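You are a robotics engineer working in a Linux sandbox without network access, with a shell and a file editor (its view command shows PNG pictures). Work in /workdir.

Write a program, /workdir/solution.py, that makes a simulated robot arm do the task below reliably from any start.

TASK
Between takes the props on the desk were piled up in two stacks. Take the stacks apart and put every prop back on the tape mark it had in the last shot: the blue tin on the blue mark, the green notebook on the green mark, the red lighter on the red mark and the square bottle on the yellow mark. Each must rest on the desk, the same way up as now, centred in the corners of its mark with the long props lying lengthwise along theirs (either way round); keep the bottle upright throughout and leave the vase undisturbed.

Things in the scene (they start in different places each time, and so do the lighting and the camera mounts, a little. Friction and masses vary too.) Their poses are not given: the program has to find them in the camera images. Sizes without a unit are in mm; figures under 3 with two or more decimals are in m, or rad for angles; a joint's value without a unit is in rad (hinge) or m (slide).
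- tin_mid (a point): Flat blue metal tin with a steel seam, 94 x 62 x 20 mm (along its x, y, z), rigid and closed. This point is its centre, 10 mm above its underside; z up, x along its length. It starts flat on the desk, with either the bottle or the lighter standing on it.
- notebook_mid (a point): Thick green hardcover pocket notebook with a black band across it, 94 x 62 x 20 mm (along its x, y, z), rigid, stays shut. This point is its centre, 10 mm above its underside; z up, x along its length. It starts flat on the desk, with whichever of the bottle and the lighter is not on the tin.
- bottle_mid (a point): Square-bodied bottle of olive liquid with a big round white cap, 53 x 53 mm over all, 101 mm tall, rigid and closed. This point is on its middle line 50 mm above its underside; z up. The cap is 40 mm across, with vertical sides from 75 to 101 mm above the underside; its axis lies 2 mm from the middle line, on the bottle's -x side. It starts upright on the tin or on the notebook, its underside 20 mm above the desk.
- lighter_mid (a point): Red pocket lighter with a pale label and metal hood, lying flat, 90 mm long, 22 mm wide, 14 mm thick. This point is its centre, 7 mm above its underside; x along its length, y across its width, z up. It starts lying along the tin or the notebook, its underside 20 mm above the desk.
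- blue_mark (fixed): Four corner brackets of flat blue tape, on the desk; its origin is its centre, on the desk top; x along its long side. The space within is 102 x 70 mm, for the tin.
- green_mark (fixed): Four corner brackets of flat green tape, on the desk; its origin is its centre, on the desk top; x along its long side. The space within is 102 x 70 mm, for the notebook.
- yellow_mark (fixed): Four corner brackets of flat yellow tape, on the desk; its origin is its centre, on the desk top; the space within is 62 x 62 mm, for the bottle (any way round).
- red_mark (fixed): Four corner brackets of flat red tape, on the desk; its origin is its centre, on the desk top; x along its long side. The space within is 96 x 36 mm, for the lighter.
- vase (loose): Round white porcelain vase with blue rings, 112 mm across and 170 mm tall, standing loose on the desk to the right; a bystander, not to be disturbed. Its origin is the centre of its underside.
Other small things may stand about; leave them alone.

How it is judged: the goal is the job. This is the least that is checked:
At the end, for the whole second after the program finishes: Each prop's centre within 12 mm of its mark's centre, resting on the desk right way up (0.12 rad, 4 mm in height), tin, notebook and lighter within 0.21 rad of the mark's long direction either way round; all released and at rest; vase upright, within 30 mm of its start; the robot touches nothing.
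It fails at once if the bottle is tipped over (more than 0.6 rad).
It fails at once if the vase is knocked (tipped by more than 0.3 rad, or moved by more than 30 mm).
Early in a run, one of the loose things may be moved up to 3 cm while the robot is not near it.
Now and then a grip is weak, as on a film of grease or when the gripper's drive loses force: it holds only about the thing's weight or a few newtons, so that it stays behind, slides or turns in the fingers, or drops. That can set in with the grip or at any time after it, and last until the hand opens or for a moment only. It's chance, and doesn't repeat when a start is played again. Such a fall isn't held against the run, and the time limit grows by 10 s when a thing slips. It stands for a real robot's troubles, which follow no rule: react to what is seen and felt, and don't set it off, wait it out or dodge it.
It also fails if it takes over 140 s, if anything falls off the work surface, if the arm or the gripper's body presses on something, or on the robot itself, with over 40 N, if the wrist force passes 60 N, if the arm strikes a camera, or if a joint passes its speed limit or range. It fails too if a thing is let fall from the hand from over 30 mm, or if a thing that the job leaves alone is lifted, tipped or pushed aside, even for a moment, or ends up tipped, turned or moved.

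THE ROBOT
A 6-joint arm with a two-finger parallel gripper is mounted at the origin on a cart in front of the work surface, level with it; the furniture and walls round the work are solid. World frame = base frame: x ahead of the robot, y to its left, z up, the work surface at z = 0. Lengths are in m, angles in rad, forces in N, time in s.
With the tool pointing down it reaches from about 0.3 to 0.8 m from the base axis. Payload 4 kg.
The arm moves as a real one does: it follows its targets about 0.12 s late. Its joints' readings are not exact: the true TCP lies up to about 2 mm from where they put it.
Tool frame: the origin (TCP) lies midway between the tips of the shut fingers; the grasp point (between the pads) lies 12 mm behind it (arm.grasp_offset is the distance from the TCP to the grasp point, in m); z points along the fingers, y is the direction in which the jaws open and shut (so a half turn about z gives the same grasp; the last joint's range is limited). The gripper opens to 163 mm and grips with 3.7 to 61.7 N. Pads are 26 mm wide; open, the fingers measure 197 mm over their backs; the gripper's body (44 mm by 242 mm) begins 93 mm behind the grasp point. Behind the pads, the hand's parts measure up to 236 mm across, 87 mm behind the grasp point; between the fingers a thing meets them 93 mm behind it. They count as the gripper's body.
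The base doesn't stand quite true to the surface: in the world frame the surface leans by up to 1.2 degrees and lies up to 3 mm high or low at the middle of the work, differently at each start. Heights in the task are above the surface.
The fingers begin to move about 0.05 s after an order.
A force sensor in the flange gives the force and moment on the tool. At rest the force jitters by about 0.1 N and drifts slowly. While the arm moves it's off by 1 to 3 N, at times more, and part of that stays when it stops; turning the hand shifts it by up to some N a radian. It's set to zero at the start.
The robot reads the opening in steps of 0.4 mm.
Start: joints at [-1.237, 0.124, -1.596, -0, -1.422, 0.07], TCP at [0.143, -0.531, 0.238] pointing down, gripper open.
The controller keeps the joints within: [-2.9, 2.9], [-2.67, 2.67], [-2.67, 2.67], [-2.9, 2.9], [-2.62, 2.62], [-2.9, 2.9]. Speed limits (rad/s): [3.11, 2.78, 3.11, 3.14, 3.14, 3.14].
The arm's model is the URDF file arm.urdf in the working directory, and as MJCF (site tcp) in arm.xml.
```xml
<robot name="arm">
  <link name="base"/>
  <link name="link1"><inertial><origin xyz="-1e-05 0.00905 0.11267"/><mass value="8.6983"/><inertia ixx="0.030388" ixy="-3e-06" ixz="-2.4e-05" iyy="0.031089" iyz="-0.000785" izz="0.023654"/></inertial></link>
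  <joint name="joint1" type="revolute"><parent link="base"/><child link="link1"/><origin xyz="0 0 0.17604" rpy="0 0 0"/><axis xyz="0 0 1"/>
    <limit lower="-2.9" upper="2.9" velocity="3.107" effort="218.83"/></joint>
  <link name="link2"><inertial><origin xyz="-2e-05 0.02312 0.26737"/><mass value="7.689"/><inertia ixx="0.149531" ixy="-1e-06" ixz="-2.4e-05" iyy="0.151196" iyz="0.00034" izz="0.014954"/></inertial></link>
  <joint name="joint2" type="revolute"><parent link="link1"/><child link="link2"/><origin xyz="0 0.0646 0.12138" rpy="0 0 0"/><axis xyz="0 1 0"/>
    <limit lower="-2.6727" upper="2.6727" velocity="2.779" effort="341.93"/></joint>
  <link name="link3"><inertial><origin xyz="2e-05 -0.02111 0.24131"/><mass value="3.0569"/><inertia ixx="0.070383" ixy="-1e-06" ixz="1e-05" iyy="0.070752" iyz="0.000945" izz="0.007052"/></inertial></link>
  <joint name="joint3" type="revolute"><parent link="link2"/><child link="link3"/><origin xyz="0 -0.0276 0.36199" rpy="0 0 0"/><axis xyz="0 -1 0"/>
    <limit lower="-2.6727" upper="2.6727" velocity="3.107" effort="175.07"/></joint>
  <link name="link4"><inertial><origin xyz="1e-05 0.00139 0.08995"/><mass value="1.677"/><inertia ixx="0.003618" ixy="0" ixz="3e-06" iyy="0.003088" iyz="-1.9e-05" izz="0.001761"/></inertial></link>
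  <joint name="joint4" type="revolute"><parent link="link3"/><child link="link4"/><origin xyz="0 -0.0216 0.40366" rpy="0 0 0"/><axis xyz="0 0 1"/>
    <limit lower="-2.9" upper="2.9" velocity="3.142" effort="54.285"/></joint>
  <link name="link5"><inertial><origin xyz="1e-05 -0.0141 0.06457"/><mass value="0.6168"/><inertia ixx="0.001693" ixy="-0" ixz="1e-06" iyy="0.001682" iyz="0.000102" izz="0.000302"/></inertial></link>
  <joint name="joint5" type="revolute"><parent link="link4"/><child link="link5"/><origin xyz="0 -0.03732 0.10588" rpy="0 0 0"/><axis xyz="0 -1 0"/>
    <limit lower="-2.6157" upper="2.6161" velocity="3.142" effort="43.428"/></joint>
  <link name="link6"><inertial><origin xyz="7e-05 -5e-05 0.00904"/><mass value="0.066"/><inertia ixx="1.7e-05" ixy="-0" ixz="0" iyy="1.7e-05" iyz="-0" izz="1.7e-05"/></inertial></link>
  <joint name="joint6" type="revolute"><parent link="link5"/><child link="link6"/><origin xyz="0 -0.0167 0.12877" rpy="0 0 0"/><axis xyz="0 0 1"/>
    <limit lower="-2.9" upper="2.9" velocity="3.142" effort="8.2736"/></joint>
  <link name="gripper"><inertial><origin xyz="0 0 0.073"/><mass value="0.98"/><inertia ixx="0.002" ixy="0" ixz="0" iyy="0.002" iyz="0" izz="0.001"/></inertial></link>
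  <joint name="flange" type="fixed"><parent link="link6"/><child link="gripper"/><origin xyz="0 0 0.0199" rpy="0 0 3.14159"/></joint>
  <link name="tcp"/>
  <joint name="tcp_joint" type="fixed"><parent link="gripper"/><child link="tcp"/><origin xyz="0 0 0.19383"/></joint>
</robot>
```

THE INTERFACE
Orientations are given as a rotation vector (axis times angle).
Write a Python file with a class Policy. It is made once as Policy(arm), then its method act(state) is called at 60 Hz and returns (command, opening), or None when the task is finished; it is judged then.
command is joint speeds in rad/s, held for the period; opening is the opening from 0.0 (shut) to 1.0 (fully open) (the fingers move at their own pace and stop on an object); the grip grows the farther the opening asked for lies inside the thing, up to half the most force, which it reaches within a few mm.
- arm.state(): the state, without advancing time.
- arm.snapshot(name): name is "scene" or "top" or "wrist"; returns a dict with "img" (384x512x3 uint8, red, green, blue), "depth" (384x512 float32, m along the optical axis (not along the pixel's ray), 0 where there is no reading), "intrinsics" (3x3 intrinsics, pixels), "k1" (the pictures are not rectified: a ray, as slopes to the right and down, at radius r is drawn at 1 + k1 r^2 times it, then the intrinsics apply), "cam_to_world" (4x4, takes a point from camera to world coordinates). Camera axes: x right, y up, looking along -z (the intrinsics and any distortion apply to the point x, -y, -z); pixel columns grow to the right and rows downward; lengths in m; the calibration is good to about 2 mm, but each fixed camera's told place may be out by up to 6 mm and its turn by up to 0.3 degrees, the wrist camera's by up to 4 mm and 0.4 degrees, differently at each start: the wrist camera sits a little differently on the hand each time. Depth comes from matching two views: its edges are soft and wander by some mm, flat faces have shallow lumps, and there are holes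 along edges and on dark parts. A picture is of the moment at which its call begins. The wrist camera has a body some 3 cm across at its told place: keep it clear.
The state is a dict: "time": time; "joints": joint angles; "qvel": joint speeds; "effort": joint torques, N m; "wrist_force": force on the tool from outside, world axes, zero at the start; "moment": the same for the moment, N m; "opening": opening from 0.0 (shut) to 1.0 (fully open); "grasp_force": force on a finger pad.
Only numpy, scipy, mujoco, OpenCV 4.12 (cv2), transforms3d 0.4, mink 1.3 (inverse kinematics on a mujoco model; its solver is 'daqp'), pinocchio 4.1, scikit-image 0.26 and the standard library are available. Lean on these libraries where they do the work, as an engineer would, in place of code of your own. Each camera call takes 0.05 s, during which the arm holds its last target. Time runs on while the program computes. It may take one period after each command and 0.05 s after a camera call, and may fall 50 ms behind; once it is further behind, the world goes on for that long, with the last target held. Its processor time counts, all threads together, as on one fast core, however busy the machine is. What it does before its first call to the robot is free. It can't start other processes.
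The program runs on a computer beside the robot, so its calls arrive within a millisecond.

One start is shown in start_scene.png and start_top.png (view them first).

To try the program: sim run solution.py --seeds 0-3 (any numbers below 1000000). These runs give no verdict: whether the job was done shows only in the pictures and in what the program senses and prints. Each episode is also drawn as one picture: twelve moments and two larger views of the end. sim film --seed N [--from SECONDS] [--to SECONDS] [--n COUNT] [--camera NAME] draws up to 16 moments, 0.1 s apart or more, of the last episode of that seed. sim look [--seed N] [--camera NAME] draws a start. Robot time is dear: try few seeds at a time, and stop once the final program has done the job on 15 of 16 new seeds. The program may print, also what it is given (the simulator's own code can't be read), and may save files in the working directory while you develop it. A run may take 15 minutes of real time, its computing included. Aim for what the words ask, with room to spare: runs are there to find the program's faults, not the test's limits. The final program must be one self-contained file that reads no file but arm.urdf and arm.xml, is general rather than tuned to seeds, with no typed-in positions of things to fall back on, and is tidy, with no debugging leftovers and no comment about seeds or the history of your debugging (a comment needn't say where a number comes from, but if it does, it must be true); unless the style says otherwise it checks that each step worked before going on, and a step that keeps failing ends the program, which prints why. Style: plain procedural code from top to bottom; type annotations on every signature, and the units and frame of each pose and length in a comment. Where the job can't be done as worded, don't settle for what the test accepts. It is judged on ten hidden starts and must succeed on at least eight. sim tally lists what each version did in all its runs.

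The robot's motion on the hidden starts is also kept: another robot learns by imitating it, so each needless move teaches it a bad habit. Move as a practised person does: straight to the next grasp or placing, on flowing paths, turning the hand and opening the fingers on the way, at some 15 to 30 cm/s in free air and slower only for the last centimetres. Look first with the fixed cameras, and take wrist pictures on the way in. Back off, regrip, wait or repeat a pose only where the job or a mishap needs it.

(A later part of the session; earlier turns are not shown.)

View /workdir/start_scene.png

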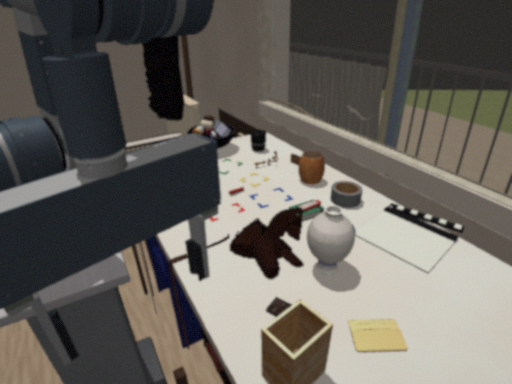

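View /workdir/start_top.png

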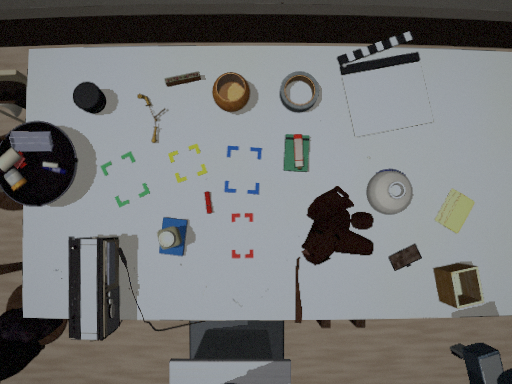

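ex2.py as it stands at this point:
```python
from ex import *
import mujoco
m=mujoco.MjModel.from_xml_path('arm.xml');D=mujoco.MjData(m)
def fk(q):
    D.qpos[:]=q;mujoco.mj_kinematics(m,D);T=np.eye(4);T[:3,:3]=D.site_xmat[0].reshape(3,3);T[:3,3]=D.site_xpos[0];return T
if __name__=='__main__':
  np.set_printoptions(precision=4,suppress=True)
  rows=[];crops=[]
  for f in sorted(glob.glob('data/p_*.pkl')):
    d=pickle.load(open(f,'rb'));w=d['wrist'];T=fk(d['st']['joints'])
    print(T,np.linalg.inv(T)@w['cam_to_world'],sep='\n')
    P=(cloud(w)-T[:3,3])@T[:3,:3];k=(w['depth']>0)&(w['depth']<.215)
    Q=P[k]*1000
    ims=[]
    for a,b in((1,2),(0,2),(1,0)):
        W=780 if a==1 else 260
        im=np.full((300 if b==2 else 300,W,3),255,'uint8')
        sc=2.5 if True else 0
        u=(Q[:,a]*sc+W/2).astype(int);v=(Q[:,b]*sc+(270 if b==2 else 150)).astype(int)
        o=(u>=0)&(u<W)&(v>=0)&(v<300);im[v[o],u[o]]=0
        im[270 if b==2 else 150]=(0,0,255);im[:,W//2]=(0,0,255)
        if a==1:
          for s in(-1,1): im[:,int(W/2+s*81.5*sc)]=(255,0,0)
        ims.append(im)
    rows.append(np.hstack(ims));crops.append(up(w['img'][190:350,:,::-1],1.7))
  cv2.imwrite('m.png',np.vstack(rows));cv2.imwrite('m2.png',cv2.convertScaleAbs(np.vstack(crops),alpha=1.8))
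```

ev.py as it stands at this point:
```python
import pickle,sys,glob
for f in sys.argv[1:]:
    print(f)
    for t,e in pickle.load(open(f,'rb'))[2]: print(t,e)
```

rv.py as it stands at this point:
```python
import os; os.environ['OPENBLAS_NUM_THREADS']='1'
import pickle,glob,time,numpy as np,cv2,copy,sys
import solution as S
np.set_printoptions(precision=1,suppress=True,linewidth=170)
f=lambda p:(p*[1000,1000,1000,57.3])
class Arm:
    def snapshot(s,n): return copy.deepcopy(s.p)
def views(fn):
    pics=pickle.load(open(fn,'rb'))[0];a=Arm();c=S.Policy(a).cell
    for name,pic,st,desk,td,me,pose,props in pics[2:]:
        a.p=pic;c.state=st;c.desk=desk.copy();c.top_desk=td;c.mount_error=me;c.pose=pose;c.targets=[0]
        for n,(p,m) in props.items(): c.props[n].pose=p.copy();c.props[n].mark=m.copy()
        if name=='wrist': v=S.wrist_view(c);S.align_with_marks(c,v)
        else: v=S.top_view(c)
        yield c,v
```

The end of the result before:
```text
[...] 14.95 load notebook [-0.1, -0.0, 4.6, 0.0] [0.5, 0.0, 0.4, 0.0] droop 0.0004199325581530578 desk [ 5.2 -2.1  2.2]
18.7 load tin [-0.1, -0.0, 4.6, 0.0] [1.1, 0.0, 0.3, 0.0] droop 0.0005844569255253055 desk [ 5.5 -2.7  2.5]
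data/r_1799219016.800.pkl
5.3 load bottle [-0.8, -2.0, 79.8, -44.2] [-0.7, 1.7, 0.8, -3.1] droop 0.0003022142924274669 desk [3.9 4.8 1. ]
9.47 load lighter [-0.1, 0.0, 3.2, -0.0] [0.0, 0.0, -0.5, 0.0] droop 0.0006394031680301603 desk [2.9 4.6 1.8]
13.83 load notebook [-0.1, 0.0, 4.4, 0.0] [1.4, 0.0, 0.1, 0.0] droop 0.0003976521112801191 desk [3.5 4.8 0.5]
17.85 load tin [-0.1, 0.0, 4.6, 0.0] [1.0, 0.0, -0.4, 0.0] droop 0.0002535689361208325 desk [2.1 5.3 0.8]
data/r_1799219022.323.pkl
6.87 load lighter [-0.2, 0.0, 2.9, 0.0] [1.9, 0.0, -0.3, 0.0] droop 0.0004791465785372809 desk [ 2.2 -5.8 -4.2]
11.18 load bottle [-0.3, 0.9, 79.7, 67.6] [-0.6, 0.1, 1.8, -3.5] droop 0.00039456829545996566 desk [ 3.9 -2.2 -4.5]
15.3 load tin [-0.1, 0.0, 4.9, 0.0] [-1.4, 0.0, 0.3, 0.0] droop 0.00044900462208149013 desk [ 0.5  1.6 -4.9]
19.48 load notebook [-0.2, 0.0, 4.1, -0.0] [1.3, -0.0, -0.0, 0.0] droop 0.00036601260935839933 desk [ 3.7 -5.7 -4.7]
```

```bash
cd /workdir; cat > paths.py <<'E'
from ex2 import *
import sys,solution as S
rows=[]
for fn in sys.argv[1:]:
    pics,log,ev,H=pickle.load(open(fn,'rb'));T=np.linalg.inv(S.matrix(pics[-1][3]))
    X=np.array([(T@fk(l[0]['joints']))[:3,3] for l in log]);t=np.array([l[0]['time'] for l in log]);g=np.array([l[0]['grasp_force'] for l in log]);yaw=np.array([l[1][3] for l in log])
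    print(fn,'slow',[(round(l[0]['time'],1),round(l[3]*1000)) for l in log if l[3]>.06],'dips',[round(a,1) for a,b,l in zip(t,g,log) if b<20 and l[2]<l[0]['opening']*.163-.012 and b>.5][::4])
    im=up(cm(H,0,.15,H>.005),2)[::-1,::-1].copy();h,w=im.shape[:2]
    px=lambda p:(int(w-(p[1]+.7)*500),int(h-(p[0]-.1)*500))
    for i in range(1,len(X)): cv2.line(im,px(X[i-1]),px(X[i]),(0,0,255) if g[i]>1 else (255,255,255))
    pl=np.zeros((h,1200,3),'uint8');v=np.r_[0,np.linalg.norm(np.diff(X,axis=0),axis=1)/np.maximum(np.diff(t),1e-3)]
    for y in (0,.1,.2,.3): cv2.line(pl,(0,int(h-10-y*1200)),(1200,int(h-10-y*1200)),(60,60,60))
    for s,c in((X[:,2],(255,255,0)),(v,(0,255,0)),(yaw/20+.2,(255,0,255)),(g/1000,(0,0,255))): cv2.polylines(pl,[np.c_[t*1200/max(24,t[-1]),h-10-s*1200].astype(int)],0,c)
    rows.append(np.hstack([im,pl]))
cv2.imwrite('m.png',np.vstack(rows[:4]))
E
python paths.py data/r_1799219022.323.pkl data/r_1799219005.114.pkl data/r_1799218959.149.pkl data/r_1799218961.159.pkl data/r_17992189[45]* data/r_179921901*; python ev.py data/r_1799219022.323.pkl; python - <<'E'
from rv import *
for c,v in views('data/r_1799219022.323.pkl'):
    print(round(c.state['time'],1),f(S.hand_pose(c)),(c.desk-c.top_desk)[:3]*1000,c.mount_error*1000,*[f'{p.tape} {f(q-p.mark)} {s:.2f}' for p in c.props.values() for q,s in [S.find_mark(v,p,p.mark,.015,.06)] if s>0.2])
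E
```

View /workdir/m.png

```text
data/r_1799219022.323.pkl slow [(0.0, 566), (7.8, 79), (9.2, 64), (11.2, 126), (12.2, 74), (13.1, 66), (15.3, 88), (17.5, 91), (19.5, 94), (20.5, 78), (21.4, 64)] dips [np.float64(5.0)]
data/r_1799219005.114.pkl slow [(0.0, 550), (3.9, 86), (6.8, 64), (7.8, 92), (9.4, 62), (11.5, 92), (12.5, 88), (16.2, 68), (18.1, 95), (20.1, 94), (21.2, 84)] dips [np.float64(15.1)]
data/r_1799218959.149.pkl slow [(0.0, 779), (5.7, 124), (9.7, 84), (10.7, 105), (11.8, 91), (14.6, 106), (15.6, 85), (16.6, 86)] dips [np.float64(3.8), np.float64(13.2), np.float64(13.3), np.float64(13.4), np.float64(13.4), np.float64(13.5), np.float64(13.6), np.float64(13.6), np.float64(13.7), np.float64(13.8), np.float64(13.8), np.float64(13.9), np.float64(14.0), np.float64(14.0), np.float64(14.1), np.float64(14.2), np.float64(14.2), np.float64(14.3), np.float64(14.4), np.float64(14.4), np.float64(14.5), np.float64(14.6), np.float64(14.7), np.float64(14.8), np.float64(14.8), np.float64(14.9), np.float64(15.0), np.float64(15.0), np.float64(15.1), np.float64(15.2), np.float64(15.2), np.float64(15.3), np.float64(15.4), np.float64(15.4)]
data/r_1799218961.159.pkl slow [(0.0, 666), (2.6, 85), (5.1, 75), (6.2, 101), (9.8, 83), (10.8, 90), (12.7, 80), (14.9, 126), (15.9, 100)] dips [np.float64(4.0), np.float64(4.2), np.float64(4.3), np.float64(4.4), np.float64(4.4), np.float64(4.5), np.float64(4.6), np.float64(4.6), np.float64(4.7), np.float64(4.8), np.float64(4.8), np.float64(4.9), np.float64(5.0), np.float64(5.0), np.float64(5.2), np.float64(5.2), np.float64(5.3), np.float64(5.4), np.float64(5.4), np.float64(5.5), np.float64(5.6), np.float64(5.6), np.float64(5.7), np.float64(5.8), np.float64(5.8), np.float64(5.9), np.float64(6.0), np.float64(6.0), np.float64(13.7)]
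data/r_1799218947.321.pkl slow [(0.0, 1154), (3.3, 93), (6.2, 111), (9.6, 68), (10.6, 65)] dips [np.float64(4.3)]
data/r_1799218952.425.pkl slow [(0.0, 987), (3.0, 72), (6.6, 91), (8.0, 80), (10.9, 62), (14.4, 96), (15.4, 77), (19.7, 73)] dips [np.float64(4.1)]
data/r_1799218959.149.pkl slow [(0.0, 779), (5.7, 124), (9.7, 84), (10.7, 105), (11.8, 91), (14.6, 106), (15.6, 85), (16.6, 86)] dips [np.float64(3.8), np.float64(13.2), np.float64(13.3), np.float64(13.4), np.float64(13.4), np.float64(13.5), np.float64(13.6), np.float64(13.6), np.float64(13.7), np.float64(13.8), np.float64(13.8), np.float64(13.9), np.float64(14.0), np.float64(14.0), np.float64(14.1), np.float64(14.2), np.float64(14.2), np.float64(14.3), np.float64(14.4), np.float64(14.4), np.float64(14.5), np.float64(14.6), np.float64(14.7), np.float64(14.8), np.float64(14.8), np.float64(14.9), np.float64(15.0), np.float64(15.0), np.float64(15.1), np.float64(15.2), np.float64(15.2), np.float64(15.3), np.float64(15.4), np.float64(15.4)]
data/r_1799219013.957.pkl slow [(0.0, 934), (3.3, 62), (5.9, 65), (6.9, 112), (12.8, 91), (14.9, 65), (19.7, 69)] dips [np.float64(4.4)]
data/r_1799219016.800.pkl slow [(0.0, 601), (6.3, 97), (10.4, 122), (13.8, 72), (17.9, 62), (18.8, 76)] dips [np.float64(8.6)]
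data/r_1799219022.323.pkl
0.0    find tin [477.0, -29.6, 0.0, -24.3] d [-73.0, -29.6, 0.0, -24.3] seen 0.48 tomark 
0.0    find notebook [626.5, 287.1, 0.0, -12.1] d [76.5, 287.1, 0.0, -12.1] seen 0.53 tomark 
0.0    find bottle [474.5, -32.8, 20.0, -24.3] d [-2.5, -3.1, 0.0, 0.0] seen 0.93 tomark 
0.0    find lighter [628.9, 279.2, 20.0, -10.3] d [2.4, -7.9, 0.0, 1.8] seen 0.95 tomark 
3.88    find lighter [626.2, 277.6, 19.1, -10.2] d [-2.7, -1.6, -0.9, 0.1] seen 0.84 tomark 
3.88    find notebook [623.4, 284.3, 0.0, -7.5] d [-3.1, -2.8, 0.0, 4.7] seen 0.51 tomark 
5.07 grasp lighter True w 21.4 F 30.8 [-0.2, 0.0, 2.9, 0.0] rel [-0.2, -0.0, 2.9, -0.0]
6.87 load lighter [-0.2, 0.0, 2.9, 0.0] [1.9, 0.0, -0.3, 0.0] droop 0.0004791465785372809 desk [ 2.2 -5.8 -4.2]
7.67 release hand-z minus grip-z 2.6 target -0.5 dF [-0.8  0.   0.1] F 30.8 track [0.7, 0.1, 3.1, 0.0]
7.83    find lighter [677.5, -153.0, 0.0, 24.3] d [0.7, -2.3, 0.0, -0.3] seen 0.80 tomark [1.4, -2.2, 0.0, -0.3]
9.22    find bottle [478.2, -33.6, 20.0, -32.0] d [3.7, -0.9, 0.0, -7.6] seen 0.64 tomark 
9.22    find tin [477.1, -31.8, 0.0, -22.9] d [0.1, -2.1, 0.0, 1.5] seen 0.38 tomark 
10.27 grasp bottle True w 39.7 F 29.5 [-0.3, 0.9, 79.7, 67.6] rel [-0.3, 1.2, 79.7, 67.6]
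11.18    find tin [472.2, -28.3, 0.0, -21.5] d [-4.8, 1.4, 0.0, 2.8] seen 0.59 tomark 
11.18    find lighter [674.3, -152.4, 0.0, 24.5] d [-3.2, 0.6, 0.0, 0.2] seen 0.84 tomark [-1.8, -1.6, 0.0, -0.1]
11.18 load bottle [-0.3, 0.9, 79.7, 67.6] [-0.6, 0.1, 1.8, -3.5] droop 0.00039456829545996566 desk [ 3.9 -2.2 -4.5]
11.98 release hand-z minus grip-z 3.1 target -0.6 dF [-1.4  0.1  0.3] F 29.7 track [0.7, 0.1, 3.7, 0.0]
12.15    find bottle [649.3, -25.2, 0.0, -67.7] d [0.2, -0.0, 0.0, -0.7] seen 0.93 tomark [0.9, 0.1, 0.0, -0.8]
12.15    find lighter [677.8, -153.1, 0.0, 24.6] d [0.3, -0.1, 0.0, 0.3] seen 0.88 tomark [1.7, -2.3, 0.0, -0.0]
13.08    find tin [477.4, -28.9, 0.0, -23.1] d [0.4, 0.7, 0.0, 1.3] seen 0.88 tomark 
13.08    find lighter [680.8, -152.6, 0.0, 25.8] d [3.3, 0.4, 0.0, 1.5] seen 0.80 tomark [4.7, -1.8, 0.0, 1.2]
13.08    find bottle [653.5, -24.7, 0.0, -67.0] d [4.2, 0.5, 0.0, 0.7] seen 0.89 tomark [5.2, 0.6, 0.0, -0.1]
14.32 grasp tin True w 61.8 F 30.8 [-0.1, 0.0, 4.9, 0.0] rel [-0.1, 0.4, 4.9, 0.0]
15.3 load tin [-0.1, 0.0, 4.9, 0.0] [-1.4, 0.0, 0.3, 0.0] droop 0.00044900462208149013 desk [ 0.5  1.6 -4.9]
16.23 release hand-z minus grip-z 2.0 target -0.9 dF [ 1.   0.5 -0.5] F 30.8 track [1.2, 0.3, 2.9, -0.0]
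16.4    find tin [478.8, 156.7, 0.0, 18.6] d [-2.4, 3.1, 0.0, 0.0] seen 0.98 tomark [-1.2, 3.4, 0.0, 0.0]
17.47    find notebook [623.7, 285.2, 0.0, -7.3] d [-2.8, -1.9, 0.0, 4.8] seen 0.98 tomark 
18.67 grasp notebook True w 61.8 F 30.8 [-0.2, 0.0, 4.1, -0.0] rel [-0.2, -0.1, 4.1, 0.1]
19.48 load notebook [-0.2, 0.0, 4.1, -0.0] [1.3, -0.0, -0.0, 0.0] droop 0.00036601260935839933 desk [ 3.7 -5.7 -4.7]
20.32 release hand-z minus grip-z 1.5 target -1.0 dF [0.6 0.9 0.1] F 30.8 track [0.7, 0.2, 2.6, 0.0]
20.48    find notebook [652.9, 134.3, 0.0, 20.6] d [2.0, -3.7, 0.0, -0.1] seen 0.96 tomark [2.7, -3.6, 0.0, -0.1]
21.43    find tin [480.8, 156.7, 0.0, 16.9] d [2.0, -0.0, 0.0, -1.7] seen 0.93 tomark [0.8, 3.4, 0.0, -1.6]
21.43    find notebook [653.9, 134.2, 0.0, 20.6] d [1.0, -0.1, 0.0, -0.1] seen 0.44 tomark [3.7, -3.7, 0.0, -0.1]
21.43    find lighter [676.2, -152.2, 0.0, 23.9] d [-1.3, 0.8, 0.0, -0.4] seen 0.68 tomark [0.1, -1.4, 0.0, -0.8]
21.43    find bottle [654.2, -25.4, 0.0, -67.7] d [4.9, -0.3, 0.0, 0.0] seen 0.96 tomark [5.8, -0.1, 0.0, -0.9]
21.43 All four props are on their marks.
3.9 [582.3 206.2 116.5 -16. ] [ 3.2  1.9 -4.8] [ 1.7 -3.4 -1.9] blue [-0.2 -1.5  0.   0.8] 0.33 green [0.  0.2 0.  0.3] 0.51 yellow [2.1 0.1 0.  1. ] 0.71
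6.9 [671.6 -72.   51.   19.3] [ 2.2 -5.8 -4.2] [ 1.7 -3.4 -1.9] red [0. 0. 0. 0.] 0.88 yellow [-1.   0.4  0.   0.3] 0.36
7.8 [ 679.2 -153.3    2.9   24.6] [ 0.3 -2.8 -3.9] [ 1.7 -3.4 -1.9] red [0.1 0.  0.  0. ] 0.72 yellow [-0.2  0.   0.   0.2] 0.51
9.2 [513.5 -55.9 167.1  33.7] [-2.   0.7 -4.6] [ 1.7 -3.4 -1.9] blue [-2.6  0.2  0.   0.6] 0.59 green [-2.7  1.3  0.   0.3] 0.24 red [ 1.4 -0.2  0.   0. ] 0.89 yellow [0.4 0.1 0.  0.1] 0.74
11.2 [582.3 -24.7 130.5  13.7] [ 3.9 -2.2 -4.5] [ 1.7 -3.4 -1.9] blue [ 0.7  1.4  0.  -0.1] 0.38 green [-0.2  0.7  0.  -0.5] 0.28 red [-0.7 -0.   0.  -0.1] 0.90 yellow [ 0.   0.   0.  -0.1] 0.71
12.2 [651.2 -24.   81.5  -2.9] [ 1.3 -2.1 -4.2] [ 1.7 -3.4 -1.9] green [-1.8  0.6  0.   0. ] 0.52 red [ 0.2 -0.   0.   0. ] 0.95 yellow [ 0.  -0.   0.   0.4] 0.51
13.1 [562.7 -25.2 113.9 -14.3] [-2.3 -1.9 -4.5] [ 1.7 -3.4 -1.9] green [-0.1 -0.1  0.  -0.1] 0.48 red [-0.3  0.3  0.   0. ] 0.60 yellow [ 0.1 -0.2  0.  -0.1] 0.48
15.3 [478.9  85.6  66.1   3.2] [ 0.5  1.6 -4.9] [ 1.7 -3.4 -1.9] blue [-0.2  0.4  0.   0.5] 0.36 green [-0.2  2.3  0.   0.2] 0.23 yellow [3.  1.2 0.  0.4] 0.31
16.4 [478.1 156.    5.4  18.6] [ 1.3 -1.5 -5. ] [ 1.7 -3.4 -1.9] blue [-0.1 -0.   0.  -0. ] 0.48 green [0.  0.7 0.  0.1] 0.43
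17.5 [565.4 228.3  81.5   0.5] [ 3.5 -0.  -4.9] [ 1.7 -3.4 -1.9] blue [ 0.3  0.2  0.  -0.1] 0.36 green [-0.  0.  0. -0.] 0.68 yellow [-0.2 -0.6  0.  -0.5] 0.46
19.5 [640.9 210.7  49.1   8.8] [ 3.7 -5.7 -4.7] [ 1.7 -3.4 -1.9] green [-0.3  0.1  0.   0.2] 0.38 yellow [ 2.1 -0.3  0.   0.3] 0.41
20.5 [654.4 134.5   4.4  20.7] [ 1.2 -2.3 -4.4] [ 1.7 -3.4 -1.9] green [-0. -0.  0. -0.] 0.64 yellow [ 1.5 -0.6  0.   0.2] 0.43
21.4 [652.  138.9  73.2  20.7] [ 1.2 -2.3 -4.4] [ 1.7 -3.4 -1.9] blue [ 1.   0.1  0.  -0.5] 0.50 green [ 0.5 -0.4  0.  -0.6] 0.30 red [-0.   0.1  0.  -0.1] 0.84 yellow [ 0.3 -0.2  0.  -0. ] 0.56
```

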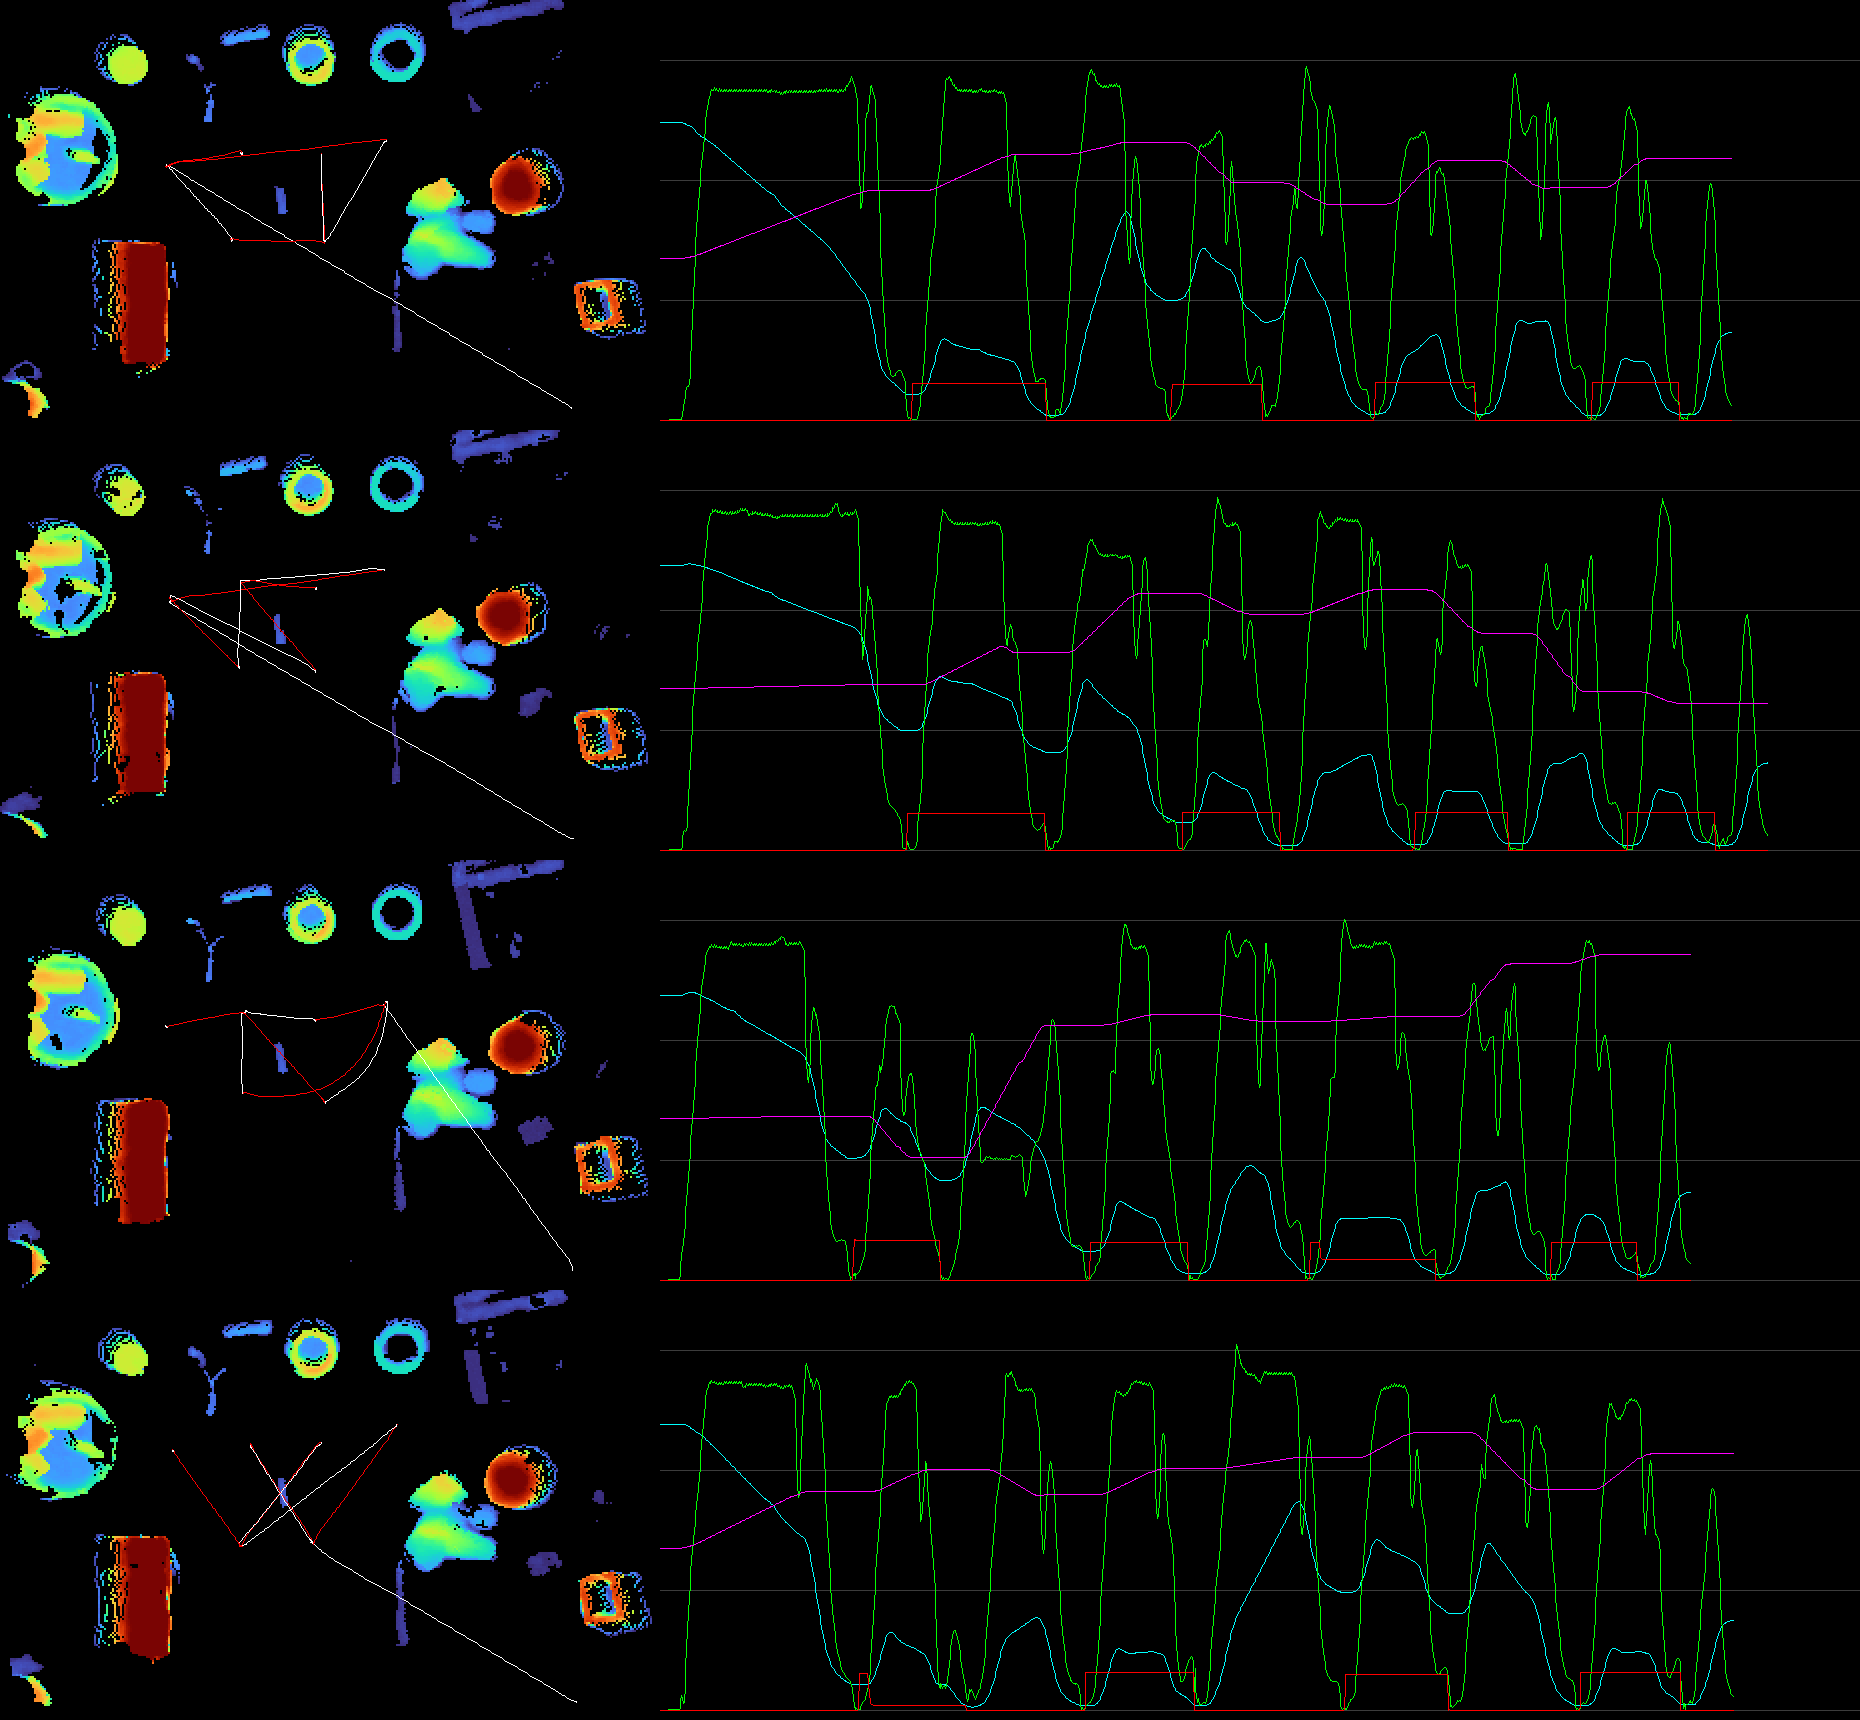

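```bash
cd /workdir; cat > lat.py <<'E'
from rv import *
from ex2 import fk
for fn in sorted(glob.glob('data/r_*')+glob.glob('old/r_17992188*')):
    R=[]
    for c,v in views(fn):
        st=c.state;vel=(fk(st['joints']+st['qvel']*.001)-fk(st['joints']))[:2,3]*1000
        R.append((st['grasp_force'],vel,c.desk[:2].copy(),v.close_up))
    A=[];b=[]
    for p,q in zip(R,R[1:]):
        if p[0]>1 and q[3]: A.append(p[1]);b.append(p[2]-q[2])
    A=np.array(A);b=np.array(b);k=(A*b).sum()/(A*A).sum()
    print(fn,'lat ms %.1f'%(k*1000),'each',(A*b).sum(1)/(A*A).sum(1)*1000,'rms before %.1f after %.1f'%(np.sqrt((b**2).sum(1).mean())*1000,np.sqrt(((b-k*A)**2).sum(1).mean())*1000))
E
python lat.py; cat > prof.py <<'E'
from rv import *
import cProfile,pstats
pics=pickle.load(open(sorted(glob.glob('data/r_*'))[0],'rb'))[0];a=Arm();c=S.Policy(a).cell;pr=cProfile.Profile();n=0
for name,pic,st,desk,td,me,pose,props in pics[2:-1]*3:
    a.snapshot=lambda n:pic;c.state=st;c.desk=desk.copy();c.top_desk=td;c.mount_error=me;c.pose=pose;c.targets=[0]
    for k,(p,m) in props.items(): c.props[k].pose=p.copy();c.props[k].mark=m.copy()
    pr.enable();v=S.wrist_view(c);S.align_with_marks(c,v);S.look_round(c,v,None);pr.disable();n+=1
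print(n);pstats.Stats(pr).sort_stats('cumtime').print_stats(22)
E
python prof.py | grep -v moved | cut -c1-150
```

```text
data/r_1799218947.321.pkl lat ms 0.8 each [0.5 1.5 1.  0.4] rms before 0.7 after 0.7
data/r_1799218952.425.pkl lat ms 1.8 each [-0.   1.7  1.   4.7] rms before 0.9 after 0.8
data/r_1799218959.149.pkl lat ms 1.7 each [1.4 0.5 2.8 2.1] rms before 0.8 after 0.6
data/r_1799218961.159.pkl lat ms 10.9 each [10.9 10.9  9.8 12. ] rms before 3.1 after 0.9
data/r_1799219005.114.pkl lat ms -0.1 each [ 0.2 -0.2 -1.1  0.2] rms before 0.6 after 0.6
data/r_1799219013.957.pkl lat ms -0.2 each [-0.6 -1.   0.4  0.3] rms before 0.4 after 0.4
data/r_1799219016.800.pkl lat ms 0.7 each [-3.3  0.3  2.8  2.7] rms before 1.0 after 1.0
data/r_1799219022.323.pkl lat ms 12.7 each [11.9 10.9 13.  15.1] rms before 3.4 after 1.4
old/r_1799218804.852.pkl lat ms 3.5 each [8.7 1.  3.  1.2] rms before 1.6 after 1.4
old/r_1799218807.943.pkl lat ms 0.4 each [0.5 0.2 0.7 0.4] rms before 0.9 after 0.9
36
         106438 function calls in 2.454 seconds

   Ordered by: cumulative time
   List reduced from 224 to 22 due to restriction <22>

   ncalls  tottime  percall  cumtime  percall filename:lineno(function)
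      195    0.007    0.000    1.225    0.006 /workdir/solution.py:402(match_shape)
      255    0.241    0.001    1.193    0.005 /workdir/solution.py:374(best_fit)
       36    0.003    0.000    1.122    0.031 /workdir/solution.py:604(look_round)
      201    0.002    0.000    1.098    0.005 /workdir/solution.py:409(refined)
       36    0.008    0.000    0.719    0.020 /workdir/solution.py:573(align_with_marks)
       96    0.001    0.000    0.704    0.007 /workdir/solution.py:508(find_prop)
       99    0.001    0.000    0.668    0.007 /workdir/solution.py:437(find_mark)
       36    0.015    0.000    0.612    0.017 /workdir/solution.py:289(wrist_view)
       75    0.003    0.000    0.578    0.008 /workdir/solution.py:446(find_flat_prop)
      306    0.088    0.000    0.552    0.002 /workdir/solution.py:311(patch_at)
       36    0.180    0.005    0.409    0.011 /workdir/solution.py:522(update_map)
       36    0.104    0.003    0.247    0.007 /workdir/solution.py:253(make_view)
      450    0.083    0.000    0.245    0.001 /workdir/solution.py:301(project)
      819    0.182    0.000    0.182    0.000 {split}
     1125    0.168    0.000    0.168    0.000 {method 'take' of 'numpy.ndarray' objects}
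      612    0.161    0.000    0.161    0.000 {remap}
       36    0.114    0.003    0.137    0.004 /workdir/solution.py:217(snapshot)
       54    0.001    0.000    0.135    0.002 /workdir/solution.py:412(searched)
       36    0.009    0.000    0.131    0.004 /workdir/solution.py:269(desk_plane)
       21    0.001    0.000    0.125    0.006 /workdir/solution.py:491(find_bottle)
       36    0.042    0.001    0.115    0.003 /workdir/solution.py:196(fit_plane)
```

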